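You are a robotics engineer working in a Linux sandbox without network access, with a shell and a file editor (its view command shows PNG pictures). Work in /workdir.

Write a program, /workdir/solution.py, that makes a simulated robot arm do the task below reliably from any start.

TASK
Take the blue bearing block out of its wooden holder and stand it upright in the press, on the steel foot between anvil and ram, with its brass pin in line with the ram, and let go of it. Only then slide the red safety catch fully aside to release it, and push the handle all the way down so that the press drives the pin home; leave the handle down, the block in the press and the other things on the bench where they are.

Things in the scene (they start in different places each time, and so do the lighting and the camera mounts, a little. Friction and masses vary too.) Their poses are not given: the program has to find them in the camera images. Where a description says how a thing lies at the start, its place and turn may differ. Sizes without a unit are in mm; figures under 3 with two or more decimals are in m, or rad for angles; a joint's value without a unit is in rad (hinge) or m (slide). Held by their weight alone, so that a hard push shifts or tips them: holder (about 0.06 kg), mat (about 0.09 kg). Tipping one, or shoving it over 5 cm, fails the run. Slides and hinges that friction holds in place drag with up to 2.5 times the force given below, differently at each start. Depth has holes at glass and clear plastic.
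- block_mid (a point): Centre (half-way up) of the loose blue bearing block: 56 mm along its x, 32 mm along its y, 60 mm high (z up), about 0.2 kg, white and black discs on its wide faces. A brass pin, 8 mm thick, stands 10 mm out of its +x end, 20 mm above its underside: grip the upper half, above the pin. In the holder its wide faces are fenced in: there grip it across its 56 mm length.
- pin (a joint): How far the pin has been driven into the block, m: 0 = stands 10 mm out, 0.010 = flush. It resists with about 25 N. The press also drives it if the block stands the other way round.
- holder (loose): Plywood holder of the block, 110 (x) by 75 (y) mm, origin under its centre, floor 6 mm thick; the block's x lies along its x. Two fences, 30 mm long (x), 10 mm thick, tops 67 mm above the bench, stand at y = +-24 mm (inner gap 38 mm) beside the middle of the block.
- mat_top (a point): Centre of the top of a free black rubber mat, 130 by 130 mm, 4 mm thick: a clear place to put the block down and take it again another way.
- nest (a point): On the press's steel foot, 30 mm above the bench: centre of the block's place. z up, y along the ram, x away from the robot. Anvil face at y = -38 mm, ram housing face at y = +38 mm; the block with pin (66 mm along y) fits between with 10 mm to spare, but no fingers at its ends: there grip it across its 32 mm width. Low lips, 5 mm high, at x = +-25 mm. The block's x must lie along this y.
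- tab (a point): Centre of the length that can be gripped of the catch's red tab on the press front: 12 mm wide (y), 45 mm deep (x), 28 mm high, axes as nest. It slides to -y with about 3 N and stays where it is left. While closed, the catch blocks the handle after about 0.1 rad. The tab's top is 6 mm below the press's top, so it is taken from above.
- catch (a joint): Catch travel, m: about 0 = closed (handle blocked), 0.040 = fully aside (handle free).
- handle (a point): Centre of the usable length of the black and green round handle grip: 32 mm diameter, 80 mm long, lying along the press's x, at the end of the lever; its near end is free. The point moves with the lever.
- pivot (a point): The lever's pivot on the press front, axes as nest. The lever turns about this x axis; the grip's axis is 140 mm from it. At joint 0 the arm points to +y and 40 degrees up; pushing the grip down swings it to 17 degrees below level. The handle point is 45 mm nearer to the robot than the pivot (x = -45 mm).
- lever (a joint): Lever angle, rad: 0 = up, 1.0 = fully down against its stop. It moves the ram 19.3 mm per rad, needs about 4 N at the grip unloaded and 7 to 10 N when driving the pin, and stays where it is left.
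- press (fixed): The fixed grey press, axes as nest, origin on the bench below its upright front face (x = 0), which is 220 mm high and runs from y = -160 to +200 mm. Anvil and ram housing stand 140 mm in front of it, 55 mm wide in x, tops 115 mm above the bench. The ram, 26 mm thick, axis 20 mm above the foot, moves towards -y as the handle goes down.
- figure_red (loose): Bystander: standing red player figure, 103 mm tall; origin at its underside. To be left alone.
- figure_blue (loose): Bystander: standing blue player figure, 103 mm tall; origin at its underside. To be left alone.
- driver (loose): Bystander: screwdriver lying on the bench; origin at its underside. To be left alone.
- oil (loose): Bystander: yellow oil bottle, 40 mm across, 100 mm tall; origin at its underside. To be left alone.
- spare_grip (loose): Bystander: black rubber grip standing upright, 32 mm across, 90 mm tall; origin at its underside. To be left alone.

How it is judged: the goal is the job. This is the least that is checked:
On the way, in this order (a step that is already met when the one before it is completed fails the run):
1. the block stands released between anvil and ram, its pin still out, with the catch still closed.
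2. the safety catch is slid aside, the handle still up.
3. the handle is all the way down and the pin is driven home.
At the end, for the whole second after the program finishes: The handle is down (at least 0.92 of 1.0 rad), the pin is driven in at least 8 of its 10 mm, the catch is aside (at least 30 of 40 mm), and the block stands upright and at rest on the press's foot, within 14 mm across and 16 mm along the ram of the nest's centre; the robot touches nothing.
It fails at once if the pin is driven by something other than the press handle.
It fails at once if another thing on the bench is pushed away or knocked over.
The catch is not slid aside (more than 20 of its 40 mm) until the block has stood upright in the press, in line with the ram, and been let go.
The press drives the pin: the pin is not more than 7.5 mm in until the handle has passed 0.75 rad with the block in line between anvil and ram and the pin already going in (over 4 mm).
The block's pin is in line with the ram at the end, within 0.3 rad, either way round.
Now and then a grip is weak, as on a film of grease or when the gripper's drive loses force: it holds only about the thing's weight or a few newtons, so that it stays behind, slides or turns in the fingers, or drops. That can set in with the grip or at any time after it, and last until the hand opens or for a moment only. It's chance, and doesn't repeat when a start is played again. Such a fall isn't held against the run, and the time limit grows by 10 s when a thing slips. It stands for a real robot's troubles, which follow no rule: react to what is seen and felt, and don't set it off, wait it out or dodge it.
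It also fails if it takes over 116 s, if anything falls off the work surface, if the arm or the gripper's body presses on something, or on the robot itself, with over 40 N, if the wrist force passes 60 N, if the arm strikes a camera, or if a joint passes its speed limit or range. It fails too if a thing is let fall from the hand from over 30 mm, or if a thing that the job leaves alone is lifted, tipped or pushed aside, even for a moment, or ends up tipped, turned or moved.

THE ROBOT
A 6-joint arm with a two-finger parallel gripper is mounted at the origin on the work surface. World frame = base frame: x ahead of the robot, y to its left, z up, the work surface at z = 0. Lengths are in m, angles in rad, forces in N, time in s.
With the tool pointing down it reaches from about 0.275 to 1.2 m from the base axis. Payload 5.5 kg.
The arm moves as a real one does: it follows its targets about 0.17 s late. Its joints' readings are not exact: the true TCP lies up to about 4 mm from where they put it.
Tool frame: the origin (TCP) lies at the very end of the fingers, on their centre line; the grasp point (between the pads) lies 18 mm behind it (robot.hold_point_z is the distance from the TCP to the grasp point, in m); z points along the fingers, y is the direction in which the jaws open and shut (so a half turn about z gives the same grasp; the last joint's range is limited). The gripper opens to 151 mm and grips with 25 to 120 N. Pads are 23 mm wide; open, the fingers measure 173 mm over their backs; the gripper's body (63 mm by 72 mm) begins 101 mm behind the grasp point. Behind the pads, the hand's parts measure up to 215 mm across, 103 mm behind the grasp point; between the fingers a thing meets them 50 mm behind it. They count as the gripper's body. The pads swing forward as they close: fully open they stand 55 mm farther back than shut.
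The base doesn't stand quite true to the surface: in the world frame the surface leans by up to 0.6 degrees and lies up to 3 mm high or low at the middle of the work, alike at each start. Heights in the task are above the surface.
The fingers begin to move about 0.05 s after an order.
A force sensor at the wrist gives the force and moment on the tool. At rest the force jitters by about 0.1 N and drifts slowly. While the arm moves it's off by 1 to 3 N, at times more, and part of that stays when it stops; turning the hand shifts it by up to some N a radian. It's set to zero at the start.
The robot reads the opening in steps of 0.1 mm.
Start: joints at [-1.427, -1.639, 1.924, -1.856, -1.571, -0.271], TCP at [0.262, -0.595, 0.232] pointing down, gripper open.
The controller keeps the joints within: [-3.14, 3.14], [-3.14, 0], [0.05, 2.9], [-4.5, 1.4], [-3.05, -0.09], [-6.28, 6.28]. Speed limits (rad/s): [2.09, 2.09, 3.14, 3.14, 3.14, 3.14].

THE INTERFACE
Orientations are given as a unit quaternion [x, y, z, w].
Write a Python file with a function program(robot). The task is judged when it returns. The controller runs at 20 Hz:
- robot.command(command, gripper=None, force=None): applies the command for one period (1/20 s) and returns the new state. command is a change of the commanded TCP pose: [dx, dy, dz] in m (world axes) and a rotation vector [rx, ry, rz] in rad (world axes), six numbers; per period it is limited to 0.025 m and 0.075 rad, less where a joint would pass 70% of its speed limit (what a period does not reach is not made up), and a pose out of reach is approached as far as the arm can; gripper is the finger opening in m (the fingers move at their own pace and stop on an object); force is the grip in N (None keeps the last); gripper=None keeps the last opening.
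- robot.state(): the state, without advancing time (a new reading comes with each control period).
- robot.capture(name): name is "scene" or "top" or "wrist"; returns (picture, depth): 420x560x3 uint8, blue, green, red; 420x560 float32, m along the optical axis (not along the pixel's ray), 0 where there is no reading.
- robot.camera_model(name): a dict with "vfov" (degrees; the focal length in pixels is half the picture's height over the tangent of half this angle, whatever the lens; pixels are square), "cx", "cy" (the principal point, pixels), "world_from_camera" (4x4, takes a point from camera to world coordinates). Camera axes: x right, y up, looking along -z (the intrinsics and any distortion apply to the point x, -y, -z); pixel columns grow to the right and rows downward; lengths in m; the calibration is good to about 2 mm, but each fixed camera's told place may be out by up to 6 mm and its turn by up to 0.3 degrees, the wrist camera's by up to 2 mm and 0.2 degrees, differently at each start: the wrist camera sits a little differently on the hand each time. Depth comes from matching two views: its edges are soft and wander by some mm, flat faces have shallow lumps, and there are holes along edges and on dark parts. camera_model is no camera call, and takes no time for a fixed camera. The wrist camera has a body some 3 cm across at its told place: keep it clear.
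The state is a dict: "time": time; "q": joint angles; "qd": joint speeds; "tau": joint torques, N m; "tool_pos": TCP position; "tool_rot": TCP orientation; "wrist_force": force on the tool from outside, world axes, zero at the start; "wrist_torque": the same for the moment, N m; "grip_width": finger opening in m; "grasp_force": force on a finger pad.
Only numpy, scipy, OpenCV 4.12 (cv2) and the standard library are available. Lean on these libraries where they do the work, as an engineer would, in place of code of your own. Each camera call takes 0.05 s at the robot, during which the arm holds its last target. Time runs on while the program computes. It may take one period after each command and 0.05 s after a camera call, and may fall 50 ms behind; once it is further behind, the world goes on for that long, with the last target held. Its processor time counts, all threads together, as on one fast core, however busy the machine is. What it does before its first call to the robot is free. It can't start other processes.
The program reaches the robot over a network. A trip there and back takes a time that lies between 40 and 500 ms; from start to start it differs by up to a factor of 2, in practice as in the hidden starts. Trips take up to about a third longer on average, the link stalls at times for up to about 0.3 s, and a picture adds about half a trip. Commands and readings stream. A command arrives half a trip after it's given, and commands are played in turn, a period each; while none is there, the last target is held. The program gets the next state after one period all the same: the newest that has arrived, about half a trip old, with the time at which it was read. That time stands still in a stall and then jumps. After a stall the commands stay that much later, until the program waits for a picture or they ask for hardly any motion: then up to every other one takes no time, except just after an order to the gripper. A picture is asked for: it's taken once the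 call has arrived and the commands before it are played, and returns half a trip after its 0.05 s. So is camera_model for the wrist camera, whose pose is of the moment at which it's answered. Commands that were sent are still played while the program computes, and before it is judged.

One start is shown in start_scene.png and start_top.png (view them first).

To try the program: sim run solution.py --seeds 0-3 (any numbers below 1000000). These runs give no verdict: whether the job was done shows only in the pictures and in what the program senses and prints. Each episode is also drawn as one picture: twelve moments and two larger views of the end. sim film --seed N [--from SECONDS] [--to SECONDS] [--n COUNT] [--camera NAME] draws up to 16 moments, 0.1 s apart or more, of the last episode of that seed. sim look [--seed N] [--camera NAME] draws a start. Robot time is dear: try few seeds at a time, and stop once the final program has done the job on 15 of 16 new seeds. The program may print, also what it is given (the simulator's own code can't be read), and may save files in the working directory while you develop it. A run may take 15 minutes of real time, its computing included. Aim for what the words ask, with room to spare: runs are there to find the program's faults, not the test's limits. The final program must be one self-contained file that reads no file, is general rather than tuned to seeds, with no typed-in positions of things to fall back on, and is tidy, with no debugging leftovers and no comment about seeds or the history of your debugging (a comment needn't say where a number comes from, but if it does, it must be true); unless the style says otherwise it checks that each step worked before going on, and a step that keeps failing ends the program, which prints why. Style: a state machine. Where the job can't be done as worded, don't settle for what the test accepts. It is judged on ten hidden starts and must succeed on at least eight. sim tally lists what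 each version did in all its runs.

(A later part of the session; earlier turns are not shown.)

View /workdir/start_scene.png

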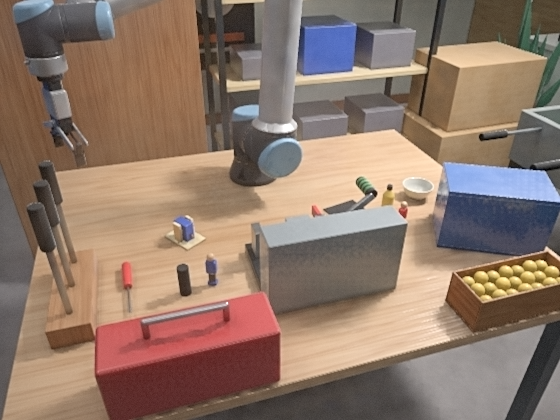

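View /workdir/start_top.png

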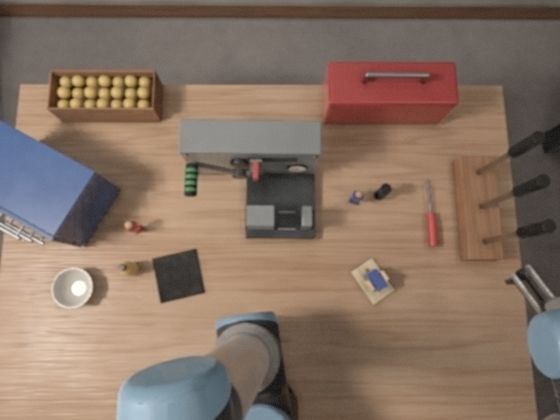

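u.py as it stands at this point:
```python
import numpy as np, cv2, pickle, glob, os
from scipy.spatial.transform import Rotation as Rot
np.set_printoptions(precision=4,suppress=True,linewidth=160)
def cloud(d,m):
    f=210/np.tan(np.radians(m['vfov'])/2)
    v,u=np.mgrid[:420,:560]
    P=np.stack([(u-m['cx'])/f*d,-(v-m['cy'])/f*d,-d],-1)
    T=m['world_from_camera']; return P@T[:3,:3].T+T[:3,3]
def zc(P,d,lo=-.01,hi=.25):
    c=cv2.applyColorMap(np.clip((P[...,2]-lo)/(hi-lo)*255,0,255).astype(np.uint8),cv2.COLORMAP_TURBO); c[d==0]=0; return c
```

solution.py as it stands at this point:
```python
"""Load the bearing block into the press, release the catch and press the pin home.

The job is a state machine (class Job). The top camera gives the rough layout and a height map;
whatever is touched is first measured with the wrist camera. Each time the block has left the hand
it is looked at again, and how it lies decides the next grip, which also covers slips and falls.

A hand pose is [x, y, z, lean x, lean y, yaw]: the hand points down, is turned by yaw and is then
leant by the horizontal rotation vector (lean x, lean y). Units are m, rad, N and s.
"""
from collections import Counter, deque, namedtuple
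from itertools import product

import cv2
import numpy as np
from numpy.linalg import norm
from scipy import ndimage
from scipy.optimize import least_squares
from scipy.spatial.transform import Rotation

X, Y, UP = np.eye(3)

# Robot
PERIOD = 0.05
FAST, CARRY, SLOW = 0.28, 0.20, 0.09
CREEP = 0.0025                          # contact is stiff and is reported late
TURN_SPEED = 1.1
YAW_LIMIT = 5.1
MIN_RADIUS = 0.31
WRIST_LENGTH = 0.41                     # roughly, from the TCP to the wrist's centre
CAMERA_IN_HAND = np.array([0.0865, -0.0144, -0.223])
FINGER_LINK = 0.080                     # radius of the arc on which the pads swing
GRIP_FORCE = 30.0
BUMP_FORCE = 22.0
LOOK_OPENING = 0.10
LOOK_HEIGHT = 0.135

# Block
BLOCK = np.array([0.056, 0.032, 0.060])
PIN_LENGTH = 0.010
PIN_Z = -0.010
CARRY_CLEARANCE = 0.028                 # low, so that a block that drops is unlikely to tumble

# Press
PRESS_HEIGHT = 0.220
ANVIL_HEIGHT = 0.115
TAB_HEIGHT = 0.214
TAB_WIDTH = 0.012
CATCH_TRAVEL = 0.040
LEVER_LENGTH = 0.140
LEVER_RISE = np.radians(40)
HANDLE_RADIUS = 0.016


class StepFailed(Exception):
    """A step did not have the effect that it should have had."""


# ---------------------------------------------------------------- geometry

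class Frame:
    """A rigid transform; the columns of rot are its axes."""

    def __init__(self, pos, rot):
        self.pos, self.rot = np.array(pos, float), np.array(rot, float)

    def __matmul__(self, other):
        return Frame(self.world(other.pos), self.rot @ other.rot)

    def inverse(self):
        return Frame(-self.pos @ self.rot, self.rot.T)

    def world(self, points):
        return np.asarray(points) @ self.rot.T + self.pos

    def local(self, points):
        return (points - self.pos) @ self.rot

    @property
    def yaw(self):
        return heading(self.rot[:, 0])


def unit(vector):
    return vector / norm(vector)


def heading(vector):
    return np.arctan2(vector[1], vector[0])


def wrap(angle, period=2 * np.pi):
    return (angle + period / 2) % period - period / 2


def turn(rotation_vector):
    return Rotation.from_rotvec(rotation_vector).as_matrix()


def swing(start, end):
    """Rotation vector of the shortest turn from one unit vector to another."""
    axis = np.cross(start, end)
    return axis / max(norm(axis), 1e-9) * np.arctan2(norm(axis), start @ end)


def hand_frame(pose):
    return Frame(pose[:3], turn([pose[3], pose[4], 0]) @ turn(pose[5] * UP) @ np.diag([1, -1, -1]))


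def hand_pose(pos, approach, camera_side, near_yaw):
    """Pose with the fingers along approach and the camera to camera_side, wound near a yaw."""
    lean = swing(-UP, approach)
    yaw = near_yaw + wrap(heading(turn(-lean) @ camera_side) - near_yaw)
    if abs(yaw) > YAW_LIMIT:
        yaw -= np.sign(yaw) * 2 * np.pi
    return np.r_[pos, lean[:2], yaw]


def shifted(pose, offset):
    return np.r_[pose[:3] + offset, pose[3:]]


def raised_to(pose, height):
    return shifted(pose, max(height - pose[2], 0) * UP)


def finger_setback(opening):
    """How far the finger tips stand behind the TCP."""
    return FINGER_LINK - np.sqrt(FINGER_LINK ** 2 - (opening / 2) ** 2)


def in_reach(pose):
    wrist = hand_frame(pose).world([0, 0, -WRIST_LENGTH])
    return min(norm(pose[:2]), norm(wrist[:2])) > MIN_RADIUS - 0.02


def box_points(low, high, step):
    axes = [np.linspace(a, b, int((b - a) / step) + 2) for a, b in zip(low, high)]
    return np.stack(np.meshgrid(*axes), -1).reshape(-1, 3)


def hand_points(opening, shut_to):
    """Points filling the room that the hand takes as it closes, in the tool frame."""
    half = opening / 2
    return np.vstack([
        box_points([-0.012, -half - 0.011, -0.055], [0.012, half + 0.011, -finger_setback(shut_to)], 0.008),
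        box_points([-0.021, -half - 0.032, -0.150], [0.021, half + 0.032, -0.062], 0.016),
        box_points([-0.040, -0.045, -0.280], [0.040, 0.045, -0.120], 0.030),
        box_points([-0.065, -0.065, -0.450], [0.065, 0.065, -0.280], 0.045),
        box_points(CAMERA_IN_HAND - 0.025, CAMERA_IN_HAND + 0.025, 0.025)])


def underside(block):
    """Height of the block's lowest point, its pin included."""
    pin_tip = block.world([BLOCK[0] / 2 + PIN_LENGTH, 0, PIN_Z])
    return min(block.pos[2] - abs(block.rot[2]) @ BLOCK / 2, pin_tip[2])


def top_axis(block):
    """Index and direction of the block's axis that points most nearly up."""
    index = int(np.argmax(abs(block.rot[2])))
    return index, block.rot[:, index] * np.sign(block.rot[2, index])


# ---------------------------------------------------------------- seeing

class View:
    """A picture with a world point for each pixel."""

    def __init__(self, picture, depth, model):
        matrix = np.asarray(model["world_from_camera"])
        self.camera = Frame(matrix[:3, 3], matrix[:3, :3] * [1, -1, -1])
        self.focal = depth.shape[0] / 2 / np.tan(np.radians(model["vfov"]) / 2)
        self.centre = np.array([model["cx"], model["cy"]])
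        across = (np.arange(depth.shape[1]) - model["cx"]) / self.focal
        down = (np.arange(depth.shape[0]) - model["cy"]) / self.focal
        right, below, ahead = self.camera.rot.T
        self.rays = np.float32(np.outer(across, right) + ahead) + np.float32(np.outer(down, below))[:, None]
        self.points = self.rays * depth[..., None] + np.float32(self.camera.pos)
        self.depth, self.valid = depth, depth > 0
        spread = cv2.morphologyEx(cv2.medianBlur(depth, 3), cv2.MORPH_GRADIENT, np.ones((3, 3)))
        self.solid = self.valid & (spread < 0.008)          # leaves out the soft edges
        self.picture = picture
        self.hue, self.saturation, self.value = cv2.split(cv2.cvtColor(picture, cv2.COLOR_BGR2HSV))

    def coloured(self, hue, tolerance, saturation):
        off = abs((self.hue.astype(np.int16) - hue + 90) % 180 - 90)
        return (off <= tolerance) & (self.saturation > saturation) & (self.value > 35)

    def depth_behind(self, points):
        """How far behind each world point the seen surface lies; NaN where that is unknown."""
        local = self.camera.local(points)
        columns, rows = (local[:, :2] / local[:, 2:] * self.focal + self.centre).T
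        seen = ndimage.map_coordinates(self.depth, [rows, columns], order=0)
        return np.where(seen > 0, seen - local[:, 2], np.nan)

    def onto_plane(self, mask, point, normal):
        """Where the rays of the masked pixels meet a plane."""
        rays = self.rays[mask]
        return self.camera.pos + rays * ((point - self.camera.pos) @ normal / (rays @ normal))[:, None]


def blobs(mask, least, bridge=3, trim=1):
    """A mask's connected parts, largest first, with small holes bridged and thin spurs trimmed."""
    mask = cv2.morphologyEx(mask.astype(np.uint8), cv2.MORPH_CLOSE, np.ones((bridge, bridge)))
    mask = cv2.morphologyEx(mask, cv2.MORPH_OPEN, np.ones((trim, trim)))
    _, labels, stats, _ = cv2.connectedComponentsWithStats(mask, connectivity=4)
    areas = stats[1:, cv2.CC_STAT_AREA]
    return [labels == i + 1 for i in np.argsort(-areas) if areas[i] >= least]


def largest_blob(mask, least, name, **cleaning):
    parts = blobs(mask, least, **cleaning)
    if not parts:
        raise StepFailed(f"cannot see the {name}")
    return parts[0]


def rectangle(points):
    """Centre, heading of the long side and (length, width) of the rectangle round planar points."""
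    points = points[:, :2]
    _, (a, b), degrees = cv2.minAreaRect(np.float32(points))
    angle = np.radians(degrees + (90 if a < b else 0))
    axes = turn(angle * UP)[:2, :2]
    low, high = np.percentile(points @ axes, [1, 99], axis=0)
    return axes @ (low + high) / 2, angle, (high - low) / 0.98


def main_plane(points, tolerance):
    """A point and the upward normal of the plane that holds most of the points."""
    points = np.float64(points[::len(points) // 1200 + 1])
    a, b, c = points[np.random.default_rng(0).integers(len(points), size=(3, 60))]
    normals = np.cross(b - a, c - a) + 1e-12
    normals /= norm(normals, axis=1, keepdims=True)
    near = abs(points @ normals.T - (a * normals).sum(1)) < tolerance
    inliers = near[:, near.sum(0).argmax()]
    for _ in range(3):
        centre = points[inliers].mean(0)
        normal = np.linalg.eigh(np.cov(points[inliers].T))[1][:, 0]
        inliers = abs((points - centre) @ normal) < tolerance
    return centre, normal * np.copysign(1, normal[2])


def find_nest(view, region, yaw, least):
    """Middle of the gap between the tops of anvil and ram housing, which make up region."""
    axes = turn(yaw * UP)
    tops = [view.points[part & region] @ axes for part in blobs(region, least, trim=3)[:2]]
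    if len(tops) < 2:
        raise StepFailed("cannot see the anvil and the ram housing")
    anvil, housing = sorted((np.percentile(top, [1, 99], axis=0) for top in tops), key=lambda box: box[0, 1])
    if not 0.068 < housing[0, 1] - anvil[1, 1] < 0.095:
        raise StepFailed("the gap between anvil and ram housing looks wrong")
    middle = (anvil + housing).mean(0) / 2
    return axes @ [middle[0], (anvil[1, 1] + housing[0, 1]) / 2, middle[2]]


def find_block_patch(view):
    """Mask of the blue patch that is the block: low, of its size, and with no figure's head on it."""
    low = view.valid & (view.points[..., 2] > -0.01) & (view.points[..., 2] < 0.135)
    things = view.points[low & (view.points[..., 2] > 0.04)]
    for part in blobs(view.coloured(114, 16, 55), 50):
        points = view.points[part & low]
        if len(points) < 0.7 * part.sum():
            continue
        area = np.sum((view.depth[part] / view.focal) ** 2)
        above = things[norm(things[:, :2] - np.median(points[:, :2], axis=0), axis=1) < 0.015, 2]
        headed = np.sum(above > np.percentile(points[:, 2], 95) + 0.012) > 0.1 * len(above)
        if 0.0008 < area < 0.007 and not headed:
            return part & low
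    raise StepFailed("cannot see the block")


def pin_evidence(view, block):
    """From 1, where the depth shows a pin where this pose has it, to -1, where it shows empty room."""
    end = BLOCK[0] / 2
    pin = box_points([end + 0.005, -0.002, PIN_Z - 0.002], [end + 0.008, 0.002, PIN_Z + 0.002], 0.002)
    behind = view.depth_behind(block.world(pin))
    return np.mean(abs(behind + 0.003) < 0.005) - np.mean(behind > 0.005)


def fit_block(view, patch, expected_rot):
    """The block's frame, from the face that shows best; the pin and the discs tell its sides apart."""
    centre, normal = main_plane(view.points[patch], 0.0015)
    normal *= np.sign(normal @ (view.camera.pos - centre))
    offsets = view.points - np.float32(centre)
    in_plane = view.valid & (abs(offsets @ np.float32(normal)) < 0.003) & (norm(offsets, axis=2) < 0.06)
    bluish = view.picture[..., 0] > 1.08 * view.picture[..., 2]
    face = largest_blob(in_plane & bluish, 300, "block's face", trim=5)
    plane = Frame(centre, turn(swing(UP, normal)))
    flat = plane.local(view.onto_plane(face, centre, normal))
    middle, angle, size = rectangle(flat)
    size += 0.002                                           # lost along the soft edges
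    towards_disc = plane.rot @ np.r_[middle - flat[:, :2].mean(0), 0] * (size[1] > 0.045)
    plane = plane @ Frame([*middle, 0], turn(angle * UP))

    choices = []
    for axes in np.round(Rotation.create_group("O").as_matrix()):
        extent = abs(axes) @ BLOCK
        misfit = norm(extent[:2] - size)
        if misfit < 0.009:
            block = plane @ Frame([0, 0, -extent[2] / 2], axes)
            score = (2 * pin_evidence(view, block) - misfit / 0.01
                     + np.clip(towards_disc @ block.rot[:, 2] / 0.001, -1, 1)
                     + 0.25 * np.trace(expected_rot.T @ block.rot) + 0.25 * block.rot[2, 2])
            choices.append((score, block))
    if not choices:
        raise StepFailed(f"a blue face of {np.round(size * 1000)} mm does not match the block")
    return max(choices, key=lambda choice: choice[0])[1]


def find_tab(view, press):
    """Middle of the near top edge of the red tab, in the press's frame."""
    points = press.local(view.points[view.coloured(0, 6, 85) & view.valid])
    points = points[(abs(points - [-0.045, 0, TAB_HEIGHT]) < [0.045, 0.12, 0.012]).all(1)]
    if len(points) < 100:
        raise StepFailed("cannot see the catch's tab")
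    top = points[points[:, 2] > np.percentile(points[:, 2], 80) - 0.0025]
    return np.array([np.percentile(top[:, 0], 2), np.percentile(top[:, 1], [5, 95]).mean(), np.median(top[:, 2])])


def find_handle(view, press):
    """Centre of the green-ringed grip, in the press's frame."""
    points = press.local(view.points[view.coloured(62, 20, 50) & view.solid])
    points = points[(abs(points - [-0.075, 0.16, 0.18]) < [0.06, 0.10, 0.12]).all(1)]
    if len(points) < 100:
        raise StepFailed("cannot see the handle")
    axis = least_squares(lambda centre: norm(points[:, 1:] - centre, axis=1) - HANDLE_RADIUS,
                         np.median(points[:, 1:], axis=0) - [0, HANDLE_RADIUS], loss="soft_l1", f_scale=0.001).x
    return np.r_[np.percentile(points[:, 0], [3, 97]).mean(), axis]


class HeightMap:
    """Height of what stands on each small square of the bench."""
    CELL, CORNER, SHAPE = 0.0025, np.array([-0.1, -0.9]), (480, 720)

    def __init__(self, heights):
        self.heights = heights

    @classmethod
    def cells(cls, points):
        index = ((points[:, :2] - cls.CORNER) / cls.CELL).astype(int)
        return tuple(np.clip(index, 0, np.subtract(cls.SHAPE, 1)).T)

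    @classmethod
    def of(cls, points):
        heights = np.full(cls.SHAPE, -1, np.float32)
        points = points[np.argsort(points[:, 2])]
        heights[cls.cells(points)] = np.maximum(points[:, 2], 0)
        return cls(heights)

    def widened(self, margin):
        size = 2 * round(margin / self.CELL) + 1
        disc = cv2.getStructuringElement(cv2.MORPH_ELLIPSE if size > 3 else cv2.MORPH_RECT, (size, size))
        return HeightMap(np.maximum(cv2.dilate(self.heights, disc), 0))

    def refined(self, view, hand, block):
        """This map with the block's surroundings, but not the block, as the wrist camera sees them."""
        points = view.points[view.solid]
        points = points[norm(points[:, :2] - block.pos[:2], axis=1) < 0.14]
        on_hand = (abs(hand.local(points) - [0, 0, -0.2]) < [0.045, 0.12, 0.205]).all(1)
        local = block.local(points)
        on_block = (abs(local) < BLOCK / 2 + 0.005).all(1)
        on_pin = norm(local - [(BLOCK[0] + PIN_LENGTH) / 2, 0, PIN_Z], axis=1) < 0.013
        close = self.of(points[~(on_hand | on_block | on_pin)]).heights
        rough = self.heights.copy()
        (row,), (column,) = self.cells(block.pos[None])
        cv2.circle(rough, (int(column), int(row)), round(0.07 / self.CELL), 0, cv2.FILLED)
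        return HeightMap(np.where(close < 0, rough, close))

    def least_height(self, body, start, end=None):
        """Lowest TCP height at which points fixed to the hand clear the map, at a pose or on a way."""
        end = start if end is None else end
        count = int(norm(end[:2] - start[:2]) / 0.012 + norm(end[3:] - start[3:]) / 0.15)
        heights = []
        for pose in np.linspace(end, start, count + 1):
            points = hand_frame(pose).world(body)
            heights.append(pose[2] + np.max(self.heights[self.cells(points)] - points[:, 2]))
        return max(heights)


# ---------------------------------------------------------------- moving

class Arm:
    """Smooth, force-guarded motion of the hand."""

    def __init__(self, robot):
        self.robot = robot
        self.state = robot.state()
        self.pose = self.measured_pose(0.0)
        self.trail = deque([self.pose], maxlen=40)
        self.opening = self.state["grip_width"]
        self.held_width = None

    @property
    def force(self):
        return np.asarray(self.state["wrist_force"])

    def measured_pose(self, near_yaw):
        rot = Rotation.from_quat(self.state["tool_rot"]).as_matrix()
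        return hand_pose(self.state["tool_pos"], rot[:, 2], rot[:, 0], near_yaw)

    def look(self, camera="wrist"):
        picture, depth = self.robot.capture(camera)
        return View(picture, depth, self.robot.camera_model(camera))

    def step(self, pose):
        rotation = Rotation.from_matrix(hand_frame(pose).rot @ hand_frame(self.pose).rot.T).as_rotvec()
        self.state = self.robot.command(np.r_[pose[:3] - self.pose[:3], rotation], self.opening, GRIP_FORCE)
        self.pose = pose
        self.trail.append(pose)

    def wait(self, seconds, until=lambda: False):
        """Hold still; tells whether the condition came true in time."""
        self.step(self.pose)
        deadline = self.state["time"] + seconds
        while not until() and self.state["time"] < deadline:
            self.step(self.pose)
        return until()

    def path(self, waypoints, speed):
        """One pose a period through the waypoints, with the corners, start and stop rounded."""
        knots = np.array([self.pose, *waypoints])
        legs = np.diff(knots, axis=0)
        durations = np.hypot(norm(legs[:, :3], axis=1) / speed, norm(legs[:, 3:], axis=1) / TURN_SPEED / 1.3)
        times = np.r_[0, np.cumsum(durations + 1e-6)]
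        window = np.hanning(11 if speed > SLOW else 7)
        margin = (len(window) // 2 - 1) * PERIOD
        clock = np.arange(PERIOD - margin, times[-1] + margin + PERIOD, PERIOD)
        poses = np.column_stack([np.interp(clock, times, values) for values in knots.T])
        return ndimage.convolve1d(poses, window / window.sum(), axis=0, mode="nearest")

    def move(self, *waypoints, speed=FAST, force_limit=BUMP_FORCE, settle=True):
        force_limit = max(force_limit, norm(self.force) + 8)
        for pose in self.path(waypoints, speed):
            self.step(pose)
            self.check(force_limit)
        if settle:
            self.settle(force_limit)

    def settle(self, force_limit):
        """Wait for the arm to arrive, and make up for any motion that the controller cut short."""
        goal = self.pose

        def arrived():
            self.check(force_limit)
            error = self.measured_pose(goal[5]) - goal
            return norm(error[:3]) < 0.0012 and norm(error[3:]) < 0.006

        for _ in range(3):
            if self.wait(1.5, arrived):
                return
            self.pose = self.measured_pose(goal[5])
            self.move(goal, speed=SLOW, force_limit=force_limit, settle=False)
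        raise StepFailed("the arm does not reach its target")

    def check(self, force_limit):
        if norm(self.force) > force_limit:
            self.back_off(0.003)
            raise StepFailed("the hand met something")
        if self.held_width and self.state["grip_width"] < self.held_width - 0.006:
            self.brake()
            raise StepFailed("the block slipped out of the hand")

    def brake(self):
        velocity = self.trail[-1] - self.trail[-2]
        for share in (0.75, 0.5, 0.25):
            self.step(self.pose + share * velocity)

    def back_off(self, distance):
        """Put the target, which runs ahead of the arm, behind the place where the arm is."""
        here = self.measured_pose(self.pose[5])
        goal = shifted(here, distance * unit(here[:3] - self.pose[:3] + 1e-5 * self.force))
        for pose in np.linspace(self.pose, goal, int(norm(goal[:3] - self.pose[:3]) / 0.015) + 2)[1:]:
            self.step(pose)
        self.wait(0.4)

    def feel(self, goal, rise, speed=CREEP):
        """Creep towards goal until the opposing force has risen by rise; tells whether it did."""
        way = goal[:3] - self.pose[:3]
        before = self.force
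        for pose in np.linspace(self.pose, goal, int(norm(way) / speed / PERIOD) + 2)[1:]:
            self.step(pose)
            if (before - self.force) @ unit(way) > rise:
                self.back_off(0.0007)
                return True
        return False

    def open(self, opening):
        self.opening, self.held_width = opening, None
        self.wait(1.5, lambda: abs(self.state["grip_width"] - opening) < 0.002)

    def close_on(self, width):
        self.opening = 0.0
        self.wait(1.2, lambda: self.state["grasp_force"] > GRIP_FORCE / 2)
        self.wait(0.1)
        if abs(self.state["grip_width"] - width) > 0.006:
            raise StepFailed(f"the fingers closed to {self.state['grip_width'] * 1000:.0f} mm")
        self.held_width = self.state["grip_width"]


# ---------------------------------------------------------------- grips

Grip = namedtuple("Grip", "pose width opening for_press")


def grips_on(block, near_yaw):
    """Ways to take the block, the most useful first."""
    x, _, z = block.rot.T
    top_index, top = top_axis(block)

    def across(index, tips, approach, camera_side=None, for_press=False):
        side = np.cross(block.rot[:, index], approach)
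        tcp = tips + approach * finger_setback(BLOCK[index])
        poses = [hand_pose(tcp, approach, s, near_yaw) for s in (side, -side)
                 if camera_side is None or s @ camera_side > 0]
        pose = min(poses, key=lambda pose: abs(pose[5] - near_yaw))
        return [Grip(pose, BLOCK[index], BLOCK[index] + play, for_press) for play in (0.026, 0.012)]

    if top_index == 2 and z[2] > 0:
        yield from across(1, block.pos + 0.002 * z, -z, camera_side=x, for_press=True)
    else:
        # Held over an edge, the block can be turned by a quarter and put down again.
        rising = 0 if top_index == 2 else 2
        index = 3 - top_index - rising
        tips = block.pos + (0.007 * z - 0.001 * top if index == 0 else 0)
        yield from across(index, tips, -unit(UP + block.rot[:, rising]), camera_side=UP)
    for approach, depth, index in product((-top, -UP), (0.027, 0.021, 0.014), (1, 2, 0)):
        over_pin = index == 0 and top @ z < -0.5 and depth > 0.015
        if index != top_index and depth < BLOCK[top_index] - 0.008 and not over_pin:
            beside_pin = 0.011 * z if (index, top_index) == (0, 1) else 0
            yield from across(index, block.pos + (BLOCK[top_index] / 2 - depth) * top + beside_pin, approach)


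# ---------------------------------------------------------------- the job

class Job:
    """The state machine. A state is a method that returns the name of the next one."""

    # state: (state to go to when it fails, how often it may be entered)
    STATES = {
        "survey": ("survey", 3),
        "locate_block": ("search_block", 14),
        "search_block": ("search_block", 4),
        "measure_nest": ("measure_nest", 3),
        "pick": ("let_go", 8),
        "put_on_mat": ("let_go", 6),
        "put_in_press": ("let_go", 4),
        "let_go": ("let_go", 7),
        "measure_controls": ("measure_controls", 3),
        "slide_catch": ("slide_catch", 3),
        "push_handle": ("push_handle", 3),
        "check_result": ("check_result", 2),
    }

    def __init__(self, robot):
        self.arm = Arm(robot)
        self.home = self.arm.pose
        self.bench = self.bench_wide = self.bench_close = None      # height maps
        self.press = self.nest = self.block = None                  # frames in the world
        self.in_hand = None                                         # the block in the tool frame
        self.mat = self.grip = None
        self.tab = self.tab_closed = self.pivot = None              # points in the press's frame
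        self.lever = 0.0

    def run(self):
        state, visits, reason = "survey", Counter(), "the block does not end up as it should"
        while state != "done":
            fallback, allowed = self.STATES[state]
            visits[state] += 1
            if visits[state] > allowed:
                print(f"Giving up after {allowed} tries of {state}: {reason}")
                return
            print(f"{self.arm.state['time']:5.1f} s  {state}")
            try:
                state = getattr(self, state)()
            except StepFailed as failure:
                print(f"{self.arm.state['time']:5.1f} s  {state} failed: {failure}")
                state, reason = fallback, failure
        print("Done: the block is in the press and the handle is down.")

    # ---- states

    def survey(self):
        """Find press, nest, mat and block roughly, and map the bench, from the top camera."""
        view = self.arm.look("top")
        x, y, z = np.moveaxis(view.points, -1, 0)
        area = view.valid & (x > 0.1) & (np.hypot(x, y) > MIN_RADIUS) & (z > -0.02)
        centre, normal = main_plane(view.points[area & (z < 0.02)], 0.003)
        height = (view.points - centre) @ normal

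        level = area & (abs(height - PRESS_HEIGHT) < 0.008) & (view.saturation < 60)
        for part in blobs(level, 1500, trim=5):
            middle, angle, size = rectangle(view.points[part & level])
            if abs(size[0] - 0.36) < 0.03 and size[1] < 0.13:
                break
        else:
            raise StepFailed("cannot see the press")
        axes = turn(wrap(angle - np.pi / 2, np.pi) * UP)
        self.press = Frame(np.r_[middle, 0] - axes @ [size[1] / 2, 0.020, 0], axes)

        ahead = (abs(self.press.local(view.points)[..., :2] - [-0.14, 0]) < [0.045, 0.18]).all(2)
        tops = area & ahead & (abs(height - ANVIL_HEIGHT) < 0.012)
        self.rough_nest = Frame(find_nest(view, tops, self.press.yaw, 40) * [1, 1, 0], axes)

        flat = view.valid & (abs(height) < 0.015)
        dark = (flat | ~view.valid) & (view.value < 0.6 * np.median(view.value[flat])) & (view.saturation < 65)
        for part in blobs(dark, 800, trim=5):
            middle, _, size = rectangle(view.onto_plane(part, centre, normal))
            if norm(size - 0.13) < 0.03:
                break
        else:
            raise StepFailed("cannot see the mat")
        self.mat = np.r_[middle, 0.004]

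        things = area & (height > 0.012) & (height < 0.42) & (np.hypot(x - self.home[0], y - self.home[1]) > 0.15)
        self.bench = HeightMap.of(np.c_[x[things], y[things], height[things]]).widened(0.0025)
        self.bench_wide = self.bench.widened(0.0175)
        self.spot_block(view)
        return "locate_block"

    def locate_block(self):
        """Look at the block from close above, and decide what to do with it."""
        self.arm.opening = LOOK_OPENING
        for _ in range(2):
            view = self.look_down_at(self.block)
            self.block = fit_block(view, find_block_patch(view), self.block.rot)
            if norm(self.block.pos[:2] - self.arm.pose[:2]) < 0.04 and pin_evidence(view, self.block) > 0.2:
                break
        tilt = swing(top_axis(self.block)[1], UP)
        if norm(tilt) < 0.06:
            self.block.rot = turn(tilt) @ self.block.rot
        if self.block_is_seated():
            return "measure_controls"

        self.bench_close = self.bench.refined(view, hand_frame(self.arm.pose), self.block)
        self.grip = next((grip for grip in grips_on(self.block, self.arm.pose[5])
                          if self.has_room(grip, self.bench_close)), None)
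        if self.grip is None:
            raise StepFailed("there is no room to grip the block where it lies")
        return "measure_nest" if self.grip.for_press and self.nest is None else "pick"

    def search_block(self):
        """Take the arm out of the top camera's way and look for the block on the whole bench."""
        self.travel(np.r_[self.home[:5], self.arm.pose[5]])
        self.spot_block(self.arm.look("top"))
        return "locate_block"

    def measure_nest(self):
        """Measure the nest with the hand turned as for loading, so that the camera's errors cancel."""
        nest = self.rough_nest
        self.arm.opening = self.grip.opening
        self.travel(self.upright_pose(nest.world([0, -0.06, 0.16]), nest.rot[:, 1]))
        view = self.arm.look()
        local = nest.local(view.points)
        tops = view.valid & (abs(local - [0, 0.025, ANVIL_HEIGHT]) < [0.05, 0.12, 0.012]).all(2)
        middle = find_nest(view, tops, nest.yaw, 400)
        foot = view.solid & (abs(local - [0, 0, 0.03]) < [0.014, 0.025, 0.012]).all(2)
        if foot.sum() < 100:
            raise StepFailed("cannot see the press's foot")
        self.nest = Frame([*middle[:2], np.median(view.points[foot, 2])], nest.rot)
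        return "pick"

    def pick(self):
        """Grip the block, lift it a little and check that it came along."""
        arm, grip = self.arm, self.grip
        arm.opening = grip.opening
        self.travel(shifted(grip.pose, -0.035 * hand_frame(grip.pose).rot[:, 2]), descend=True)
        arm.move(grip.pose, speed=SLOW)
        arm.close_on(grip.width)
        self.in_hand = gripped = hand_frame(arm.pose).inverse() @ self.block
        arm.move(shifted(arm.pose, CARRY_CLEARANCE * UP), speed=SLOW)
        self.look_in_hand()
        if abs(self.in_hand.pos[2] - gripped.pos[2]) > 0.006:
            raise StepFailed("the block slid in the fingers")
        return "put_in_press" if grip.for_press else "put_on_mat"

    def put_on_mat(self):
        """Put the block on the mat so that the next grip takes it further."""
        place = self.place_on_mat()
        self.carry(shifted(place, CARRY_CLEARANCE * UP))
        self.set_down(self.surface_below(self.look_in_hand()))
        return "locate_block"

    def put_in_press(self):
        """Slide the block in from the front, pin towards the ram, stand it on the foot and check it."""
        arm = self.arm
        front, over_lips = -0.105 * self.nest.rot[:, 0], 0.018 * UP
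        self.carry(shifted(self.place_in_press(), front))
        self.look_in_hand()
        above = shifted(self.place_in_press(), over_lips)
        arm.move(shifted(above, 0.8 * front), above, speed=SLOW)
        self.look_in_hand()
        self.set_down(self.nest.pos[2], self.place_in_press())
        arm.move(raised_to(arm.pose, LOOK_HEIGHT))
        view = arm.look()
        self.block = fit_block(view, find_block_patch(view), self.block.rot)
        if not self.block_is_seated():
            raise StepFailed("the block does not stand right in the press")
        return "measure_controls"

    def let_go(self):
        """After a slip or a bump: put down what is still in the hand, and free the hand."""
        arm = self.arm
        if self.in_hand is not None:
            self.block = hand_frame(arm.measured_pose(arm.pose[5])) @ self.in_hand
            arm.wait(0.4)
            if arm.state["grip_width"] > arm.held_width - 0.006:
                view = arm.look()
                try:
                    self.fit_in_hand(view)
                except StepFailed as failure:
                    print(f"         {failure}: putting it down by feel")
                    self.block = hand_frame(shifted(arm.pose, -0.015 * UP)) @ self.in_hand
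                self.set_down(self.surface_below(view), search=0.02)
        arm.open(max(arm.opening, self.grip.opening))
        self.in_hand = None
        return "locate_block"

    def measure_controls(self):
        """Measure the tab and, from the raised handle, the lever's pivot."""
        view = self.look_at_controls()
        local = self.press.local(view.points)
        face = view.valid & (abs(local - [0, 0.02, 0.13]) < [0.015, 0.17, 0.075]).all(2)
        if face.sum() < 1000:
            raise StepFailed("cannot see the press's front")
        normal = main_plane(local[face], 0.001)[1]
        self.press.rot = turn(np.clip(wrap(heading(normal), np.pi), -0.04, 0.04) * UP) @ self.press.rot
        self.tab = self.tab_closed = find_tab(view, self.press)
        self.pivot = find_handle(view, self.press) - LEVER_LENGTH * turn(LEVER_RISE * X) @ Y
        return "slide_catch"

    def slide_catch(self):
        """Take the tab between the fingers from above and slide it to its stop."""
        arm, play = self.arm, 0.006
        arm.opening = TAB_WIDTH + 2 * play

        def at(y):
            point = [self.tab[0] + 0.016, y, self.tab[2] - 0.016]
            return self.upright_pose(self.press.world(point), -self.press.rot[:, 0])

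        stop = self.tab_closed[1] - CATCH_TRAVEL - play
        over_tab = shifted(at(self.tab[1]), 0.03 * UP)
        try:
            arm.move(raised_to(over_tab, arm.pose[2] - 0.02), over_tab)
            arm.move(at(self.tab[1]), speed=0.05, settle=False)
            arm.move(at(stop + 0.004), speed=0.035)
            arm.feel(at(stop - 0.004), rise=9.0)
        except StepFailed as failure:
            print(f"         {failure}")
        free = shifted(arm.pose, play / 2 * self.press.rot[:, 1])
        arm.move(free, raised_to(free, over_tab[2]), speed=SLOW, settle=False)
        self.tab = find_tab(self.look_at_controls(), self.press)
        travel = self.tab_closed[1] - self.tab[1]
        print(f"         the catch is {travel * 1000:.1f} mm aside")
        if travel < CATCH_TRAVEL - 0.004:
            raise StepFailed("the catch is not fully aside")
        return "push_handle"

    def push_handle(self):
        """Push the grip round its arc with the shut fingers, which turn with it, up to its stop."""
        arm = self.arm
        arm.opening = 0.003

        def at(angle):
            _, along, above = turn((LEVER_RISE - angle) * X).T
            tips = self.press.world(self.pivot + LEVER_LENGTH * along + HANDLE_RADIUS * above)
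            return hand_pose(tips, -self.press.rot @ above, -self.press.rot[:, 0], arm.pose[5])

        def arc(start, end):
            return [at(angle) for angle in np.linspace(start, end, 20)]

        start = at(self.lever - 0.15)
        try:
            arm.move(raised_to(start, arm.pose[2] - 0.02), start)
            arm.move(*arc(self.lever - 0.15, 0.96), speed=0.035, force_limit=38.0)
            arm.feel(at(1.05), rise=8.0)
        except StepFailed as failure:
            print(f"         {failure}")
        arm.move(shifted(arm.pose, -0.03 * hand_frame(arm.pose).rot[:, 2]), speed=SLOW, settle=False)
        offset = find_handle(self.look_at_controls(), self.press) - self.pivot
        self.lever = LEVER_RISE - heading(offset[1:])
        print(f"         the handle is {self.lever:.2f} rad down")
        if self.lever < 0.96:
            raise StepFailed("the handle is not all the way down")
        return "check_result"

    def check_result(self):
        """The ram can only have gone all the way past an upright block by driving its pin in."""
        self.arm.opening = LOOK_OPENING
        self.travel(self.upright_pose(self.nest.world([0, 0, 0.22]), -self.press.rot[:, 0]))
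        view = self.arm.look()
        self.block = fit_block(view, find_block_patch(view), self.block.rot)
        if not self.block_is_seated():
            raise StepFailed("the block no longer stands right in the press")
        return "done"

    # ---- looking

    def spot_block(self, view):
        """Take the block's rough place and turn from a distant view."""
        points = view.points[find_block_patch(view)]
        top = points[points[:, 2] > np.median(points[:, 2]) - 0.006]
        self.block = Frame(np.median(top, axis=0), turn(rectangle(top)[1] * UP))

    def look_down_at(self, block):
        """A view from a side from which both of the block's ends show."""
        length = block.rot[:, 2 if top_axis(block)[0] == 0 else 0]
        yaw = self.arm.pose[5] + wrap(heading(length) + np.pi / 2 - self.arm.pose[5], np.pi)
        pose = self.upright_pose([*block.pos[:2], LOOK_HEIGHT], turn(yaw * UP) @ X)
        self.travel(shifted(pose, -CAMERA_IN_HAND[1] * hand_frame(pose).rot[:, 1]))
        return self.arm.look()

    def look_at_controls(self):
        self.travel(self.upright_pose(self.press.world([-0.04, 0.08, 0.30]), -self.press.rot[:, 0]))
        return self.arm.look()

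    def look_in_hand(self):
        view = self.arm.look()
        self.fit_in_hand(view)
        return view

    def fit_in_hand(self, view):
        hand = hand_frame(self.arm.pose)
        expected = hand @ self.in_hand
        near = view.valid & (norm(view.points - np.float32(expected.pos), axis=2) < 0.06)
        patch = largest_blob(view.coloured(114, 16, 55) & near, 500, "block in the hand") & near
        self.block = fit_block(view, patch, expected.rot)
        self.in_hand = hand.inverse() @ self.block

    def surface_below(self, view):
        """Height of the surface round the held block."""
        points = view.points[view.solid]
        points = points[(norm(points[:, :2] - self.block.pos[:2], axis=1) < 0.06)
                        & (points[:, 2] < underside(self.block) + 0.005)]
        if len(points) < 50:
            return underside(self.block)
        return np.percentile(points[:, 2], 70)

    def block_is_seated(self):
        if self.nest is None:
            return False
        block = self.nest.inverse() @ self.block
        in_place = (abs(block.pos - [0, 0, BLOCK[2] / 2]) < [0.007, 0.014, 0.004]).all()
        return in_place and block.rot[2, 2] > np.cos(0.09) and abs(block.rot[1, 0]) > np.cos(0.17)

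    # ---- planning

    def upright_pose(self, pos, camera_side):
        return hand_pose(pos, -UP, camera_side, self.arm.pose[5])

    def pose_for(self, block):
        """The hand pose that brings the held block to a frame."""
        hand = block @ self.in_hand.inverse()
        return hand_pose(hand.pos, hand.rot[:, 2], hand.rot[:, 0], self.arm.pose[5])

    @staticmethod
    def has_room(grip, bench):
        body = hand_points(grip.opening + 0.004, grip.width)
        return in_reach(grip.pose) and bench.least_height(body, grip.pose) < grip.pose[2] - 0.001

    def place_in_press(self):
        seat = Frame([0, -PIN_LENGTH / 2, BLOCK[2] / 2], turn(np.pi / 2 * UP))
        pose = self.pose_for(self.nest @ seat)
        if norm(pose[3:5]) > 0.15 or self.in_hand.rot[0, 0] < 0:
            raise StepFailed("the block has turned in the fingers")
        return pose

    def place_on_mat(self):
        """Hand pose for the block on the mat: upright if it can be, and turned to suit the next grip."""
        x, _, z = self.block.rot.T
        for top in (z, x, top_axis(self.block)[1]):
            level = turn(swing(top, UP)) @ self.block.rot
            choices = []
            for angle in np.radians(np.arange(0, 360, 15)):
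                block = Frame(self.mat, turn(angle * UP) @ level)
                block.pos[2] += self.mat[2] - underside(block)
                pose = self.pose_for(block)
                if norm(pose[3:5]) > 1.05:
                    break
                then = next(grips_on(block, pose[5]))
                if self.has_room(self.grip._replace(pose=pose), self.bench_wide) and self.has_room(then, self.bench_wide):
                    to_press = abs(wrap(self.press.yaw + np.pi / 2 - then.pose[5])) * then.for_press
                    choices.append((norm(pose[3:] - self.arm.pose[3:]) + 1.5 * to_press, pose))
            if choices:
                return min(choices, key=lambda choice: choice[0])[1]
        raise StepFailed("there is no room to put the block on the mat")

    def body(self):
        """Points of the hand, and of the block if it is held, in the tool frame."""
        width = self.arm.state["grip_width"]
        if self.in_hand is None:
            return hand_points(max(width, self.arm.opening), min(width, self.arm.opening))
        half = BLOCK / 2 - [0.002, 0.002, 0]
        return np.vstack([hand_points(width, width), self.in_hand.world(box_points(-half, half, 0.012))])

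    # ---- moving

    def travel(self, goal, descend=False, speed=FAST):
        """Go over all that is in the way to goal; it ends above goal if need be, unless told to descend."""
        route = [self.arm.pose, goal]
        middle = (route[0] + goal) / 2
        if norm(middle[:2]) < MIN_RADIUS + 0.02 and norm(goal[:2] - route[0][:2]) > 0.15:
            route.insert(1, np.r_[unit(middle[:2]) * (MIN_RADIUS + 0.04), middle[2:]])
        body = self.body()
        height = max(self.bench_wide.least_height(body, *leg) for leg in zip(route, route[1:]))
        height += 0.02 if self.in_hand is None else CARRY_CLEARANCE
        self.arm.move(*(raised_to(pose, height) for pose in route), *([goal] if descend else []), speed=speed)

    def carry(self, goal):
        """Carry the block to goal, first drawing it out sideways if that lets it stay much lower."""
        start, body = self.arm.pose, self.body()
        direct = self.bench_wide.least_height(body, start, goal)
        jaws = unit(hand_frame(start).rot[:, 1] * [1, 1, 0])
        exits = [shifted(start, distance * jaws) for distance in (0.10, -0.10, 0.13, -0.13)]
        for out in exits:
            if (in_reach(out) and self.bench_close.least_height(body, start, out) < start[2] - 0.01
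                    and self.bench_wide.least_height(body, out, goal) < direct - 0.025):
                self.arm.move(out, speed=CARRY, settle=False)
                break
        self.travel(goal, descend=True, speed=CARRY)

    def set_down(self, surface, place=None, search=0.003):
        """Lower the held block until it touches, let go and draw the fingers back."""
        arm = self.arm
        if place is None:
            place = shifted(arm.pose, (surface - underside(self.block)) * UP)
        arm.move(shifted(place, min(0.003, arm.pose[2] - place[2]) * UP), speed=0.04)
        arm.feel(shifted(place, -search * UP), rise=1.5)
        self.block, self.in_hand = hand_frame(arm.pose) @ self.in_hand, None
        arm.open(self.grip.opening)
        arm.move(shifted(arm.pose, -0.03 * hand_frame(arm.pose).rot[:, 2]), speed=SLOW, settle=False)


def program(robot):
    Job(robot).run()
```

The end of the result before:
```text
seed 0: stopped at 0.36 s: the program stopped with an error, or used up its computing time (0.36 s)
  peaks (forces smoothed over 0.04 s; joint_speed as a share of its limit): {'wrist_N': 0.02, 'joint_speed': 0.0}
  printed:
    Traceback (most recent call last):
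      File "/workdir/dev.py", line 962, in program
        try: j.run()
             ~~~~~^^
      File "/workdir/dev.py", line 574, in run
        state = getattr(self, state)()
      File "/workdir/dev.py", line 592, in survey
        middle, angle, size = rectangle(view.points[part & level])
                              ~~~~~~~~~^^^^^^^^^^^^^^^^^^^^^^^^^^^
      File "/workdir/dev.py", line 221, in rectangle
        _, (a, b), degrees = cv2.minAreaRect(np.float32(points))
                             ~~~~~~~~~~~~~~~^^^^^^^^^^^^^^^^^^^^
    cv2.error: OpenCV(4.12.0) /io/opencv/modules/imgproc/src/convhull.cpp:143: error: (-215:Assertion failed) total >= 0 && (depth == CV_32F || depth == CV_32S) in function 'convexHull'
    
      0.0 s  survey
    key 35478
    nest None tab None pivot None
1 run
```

```bash
cd /workdir; sed -i 's/cv2.minAreaRect(np.float32(points))/cv2.minAreaRect(np.ascontiguousarray(points, np.float32))/' solution.py; wc -l solution.py; cat > t3.py <<'E'
from u import *
from solution import *
import time
class R:
    def __init__(s,o): s.o=o
    def state(s): return s.o['s']
    def capture(s,n): return s.o[n][0]
    def camera_model(s,n): return s.o[n][1]
for fn in sorted(glob.glob('d/p*.pkl'))+['d/p35478.pkl']:
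    j=Job(R(pickle.load(open(fn,'rb'))));t=time.time();j.survey();print(fn,j.press.pos,round(j.press.yaw,3),j.press.local(j.rough_nest.pos),j.mat,j.block.pos,round(j.block.yaw,2),time.time()-t)
o,l=pickle.load(open('d/w0.pkl','rb'))
for k in ('b1','b2','m2'):
    t=time.time();v=View(*o[k][0],o[k][1]);b=fit_block(v,find_block_patch(v),np.eye(3));print(k,b.pos,b.rot[2],b.yaw,pin_evidence(v,b),time.time()-t)
for k in ('press','press2','press3'):
    v=View(*o[k][0],o[k][1]);print(find_tab(v,j.press),find_handle(v,j.press))
E
python3 t3.py && cat solution.py hook.py > dev.py && sim run dev.py --seeds 0
```

```text
934 solution.py
d/p12247.pkl [0.701  0.0704 0.    ] -0.116 [-0.1379 -0.0836  0.    ] [0.4627 0.2439 0.004 ] [ 0.4213 -0.3669  0.0619] 2.53 0.09613299369812012
d/p35478.pkl [ 0.7141 -0.0284  0.    ] -0.117 [-0.1412 -0.0773  0.    ] [0.4451 0.1043 0.004 ] [ 0.4476 -0.2462  0.0636] 0.27 0.07202863693237305
d/p38124.pkl [ 0.6648 -0.0406  0.    ] 0.024 [-0.1405 -0.078   0.    ] [0.3633 0.2238 0.004 ] [ 0.3988 -0.2965  0.0688] 2.8 0.06210517883300781
d/p4615.pkl [0.6914 0.0281 0.    ] 0.109 [-0.141  -0.0775  0.    ] [0.4333 0.1652 0.004 ] [ 0.4581 -0.314   0.0591] 3.0 0.07588768005371094
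d/p70153.pkl [0.6913 0.0429 0.    ] -0.093 [-0.1405 -0.0778  0.    ] [0.4415 0.1866 0.004 ] [ 0.4677 -0.3208  0.0684] 2.47 0.06010699272155762
d/p8523.pkl [0.6642 0.0055 0.    ] -0.059 [-0.1413 -0.082   0.    ] [0.3612 0.2516 0.004 ] [ 0.4322 -0.3208  0.0635] 2.49 0.054935455322265625
d/p35478.pkl [ 0.7141 -0.0284  0.    ] -0.117 [-0.1412 -0.0773  0.    ] [0.4451 0.1043 0.004 ] [ 0.4476 -0.2462  0.0636] 0.27 0.05825018882751465
b1 [ 0.4447 -0.2467  0.0384] [ 0.006  -0.0057  1.    ] 0.2984447817914823 0.9375 0.02604222297668457
b2 [ 0.4443 -0.247   0.0384] [ 0.0021 -0.0005  1.    ] 0.3227484722563301 0.9166666666666667 0.023502826690673828
m2 [0.4459 0.1056 0.035 ] [0.002  0.0108 0.9999] -1.5711398708543534 0.8958333333333334 0.02253437042236328
[-0.0619 -0.      0.2169] [-0.0776  0.1562  0.2384]
[-0.0617  0.0003  0.2171] [-0.0773  0.1563  0.2387]
[-0.0616  0.0003  0.217 ] [-0.0775  0.1564  0.2386]
seed 0: ran (64.35 s, 0.28 s of it while the program computed)
  peaks (forces smoothed over 0.04 s; joint_speed as a share of its limit): {'wrist_N': 19.2, 'joint_speed': 0.44}
  printed:
      0.0 s  survey
    key 35478
      0.0 s  locate_block
               fit 1 [ 0.4447 -0.2472  0.0384] up [ 0. -0.  1.] yaw 0.30 pin 0.94  
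      2.6 s  pick
               fit 2 [ 0.4458 -0.2474  0.0658] up [0.   0.01 1.  ] yaw 0.30 pin 0.00 hand [ 0.5 -1.  -1.4] 
      7.0 s  put_on_mat
               fit 3 [0.4451 0.1045 0.0619] up [ 0. -0.  1.] yaw 1.36 pin 0.00 hand [ 0.4 -1.2 -1.3] 
               feel True moved 4.2 f0 2.9 peak 5.6
     16.8 s  locate_block
               fit 4 [0.4437 0.1053 0.0351] up [-0.01 -0.    1.  ] yaw 1.36 pin 0.79  
     17.9 s  measure_nest
     20.8 s  pick
               fit 6 [0.4418 0.1027 0.0621] up [-0.01 -0.    1.  ] yaw 1.38 pin 0.94 hand [-2.9 -1.3  1.3] 
     26.6 s  put_in_press
               fit 7 [ 0.4568 -0.0889  0.0621] up [-0.  0.  1.] yaw 1.44 pin 1.00 hand [-2.9 -1.3  1.3] 
               fit 8 [ 0.5612 -0.1015  0.0801] up [ 0. -0.  1.] yaw 1.45 pin 0.00 hand [-3.3 -1.2  1.3] nest [ 0.2 -5.3 48. ]
               feel True moved 3.2 f0 3.2 peak 8.7
               fit 9 [ 0.5599 -0.1011  0.0624] up [-0. -0.  1.] yaw 1.45 pin 0.00  nest [-1.2 -5.  30.3]
     37.5 s  measure_controls
     40.7 s  slide_catch
               feel True moved 1.3 f0 3.6 peak 16.2
             the catch is 35.4 mm aside
     48.5 s  slide_catch failed: the catch is not fully aside
     48.5 s  slide_catch
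               feel True moved 1.1 f0 3.9 peak 17.7
             the catch is 35.4 mm aside
     55.4 s  slide_catch failed: the catch is not fully aside
     55.4 s  slide_catch
               feel True moved 1.2 f0 4.0 peak 16.3
             the catch is 35.4 mm aside
     62.3 s  slide_catch failed: the catch is not fully aside
    Giving up after 3 tries of slide_catch: the catch is not fully aside
    nest [-0.1431 -0.0858  0.0321] tab [-0.0615 -0.0001  0.217 ] pivot [-0.078   0.0485  0.1486]
seed 0 drawn, picture: /workdir/pics/film_10_0.png
1 run
```

```bash
cd /workdir; cat > show.py <<'E'
from u import *
import sys
k=sys.argv[1];fs=sorted(glob.glob(f'd/r{k}_[0-9]*.pkl'))
if len(sys.argv)>2: fs=[fs[int(i)] for i in sys.argv[2:]]
I=[cv2.putText(pickle.load(open(f,'rb'))[0][0].copy(),f[-6:-4],(5,20),0,.7,(0,255,255),2) for f in fs]
while len(I)%3:I.append(I[0]*0)
cv2.imwrite('m.png',np.vstack([np.hstack(I[i:i+3]) for i in range(0,len(I),3)]))
E
python3 show.py 35478 5 7 8 9 10 11; python3 -c "
from u import *
L=np.array(pickle.load(open('d/r35478_log.pkl','rb')));print(L[(L[:,0]>43)&(L[:,0]<47)][::2][:,[0,2,8,9,10,11,12,13]])"
```

View /workdir/m.png

```text
[[43.0583 -0.023  -0.023   0.2303  0.8234 -1.499   0.837   0.024 ]
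 [43.1583 -0.023  -0.023   0.2277  0.9614 -1.2731 -0.0319  0.024 ]
 [43.2333 -0.023  -0.023   0.2248  0.6858 -1.952   0.9138  0.024 ]
 [43.3583 -0.023  -0.023   0.219   0.4434 -1.2792  0.1013  0.024 ]
 [43.4583 -0.023  -0.023   0.214   0.6459 -1.8287 -0.391   0.024 ]
 [43.5583 -0.0237 -0.023   0.2091  1.242  -1.4362 -0.5294  0.024 ]
 [43.6417 -0.0264 -0.023   0.2054  1.1502 -2.321  -0.0239  0.024 ]
 [43.7417 -0.0299 -0.023   0.2026  0.3428 -1.715  -0.1278  0.024 ]
 [43.8583 -0.0334 -0.0231  0.2014  0.463  -1.7487 -0.0264  0.024 ]
 [43.875  -0.0369 -0.0232  0.2013  0.9461 -1.9581  0.0036  0.024 ]
 [44.0417 -0.0403 -0.0262  0.2011  0.6852 -2.1854  0.4734  0.024 ]
 [44.125  -0.0438 -0.0285  0.201   0.7148  0.7587  0.9815  0.024 ]
 [44.25   -0.0473 -0.0316  0.201   1.3773  0.9872  0.638   0.024 ]
 [44.35   -0.0508 -0.0347  0.201  -0.1827  0.9449  0.1667  0.024 ]
 [44.45   -0.0542 -0.038   0.201   0.3946  2.267   0.567   0.024 ]
 [44.5583 -0.0577 -0.0418  0.201   0.5605  0.8159  1.265   0.024 ]
 [44.6667 -0.0612 -0.0455  0.2011  1.1718  0.6882  1.3713  0.024 ]
 [44.7333 -0.0639 -0.0478  0.201   0.7628  0.562   0.5488  0.024 ]
 [44.8583 -0.0647 -0.0522  0.201   0.3116  1.0571  1.2823  0.024 ]
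 [44.9583 -0.0647 -0.0557  0.2011  1.2898  0.9665  0.8809  0.024 ]
 [45.0583 -0.0647 -0.0591  0.2011  0.4194 -0.1049  2.0343  0.024 ]
 [45.1333 -0.0647 -0.0613  0.2011  0.0589  0.0853  2.1874  0.024 ]
 [45.2667 -0.0647 -0.0636  0.2011  0.5203  2.618   2.3466  0.024 ]
 [45.35   -0.0649 -0.0638  0.2011  1.0164  5.3977  2.6388  0.0241]
 [45.4583 -0.0652 -0.0638  0.2011  1.0936  6.5044  2.7092  0.0241]
 [45.5583 -0.0654 -0.0639  0.2011  1.1947  6.6276  2.7176  0.0241]
 [45.5583 -0.0657 -0.0639  0.2011  1.1947  6.6276  2.7176  0.0241]
 [45.7583 -0.0659 -0.064   0.2011  1.2751  9.2542  3.335   0.0241]
 [45.85   -0.0661 -0.0641  0.2011  1.6376 10.3141  3.6099  0.0241]
 [45.9583 -0.0664 -0.0642  0.2011  1.8087 12.2045  3.6898  0.0241]
 [46.0667 -0.0635 -0.0643  0.2011  1.7676 13.9433  4.122   0.0241]
 [46.1333 -0.0635 -0.0644  0.2011  1.8315 14.9576  4.597   0.0241]
 [46.2417 -0.0635 -0.0644  0.2011  1.9724 14.8827  4.5393  0.0241]
 [46.35   -0.0635 -0.0637  0.2011  1.7408  5.4781  0.637   0.0241]
 [46.4583 -0.0635 -0.0635  0.2011  1.4982  1.8917 -0.1136  0.0241]
 [46.5333 -0.0633 -0.0634  0.2011  1.1033  0.7035 -0.1826  0.0241]
 [46.6583 -0.0615 -0.0634  0.2011  1.1654  0.3057 -0.1185  0.0241]
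 [46.7667 -0.0605 -0.0634  0.2011  1.0709  0.1323 -0.2329  0.0241]
 [46.8583 -0.0605 -0.0632  0.2012  1.3513 -0.8669 -0.9541  0.024 ]
 [46.9583 -0.0605 -0.0626  0.2023  0.5905 -1.3608 -1.0146  0.024 ]]
```

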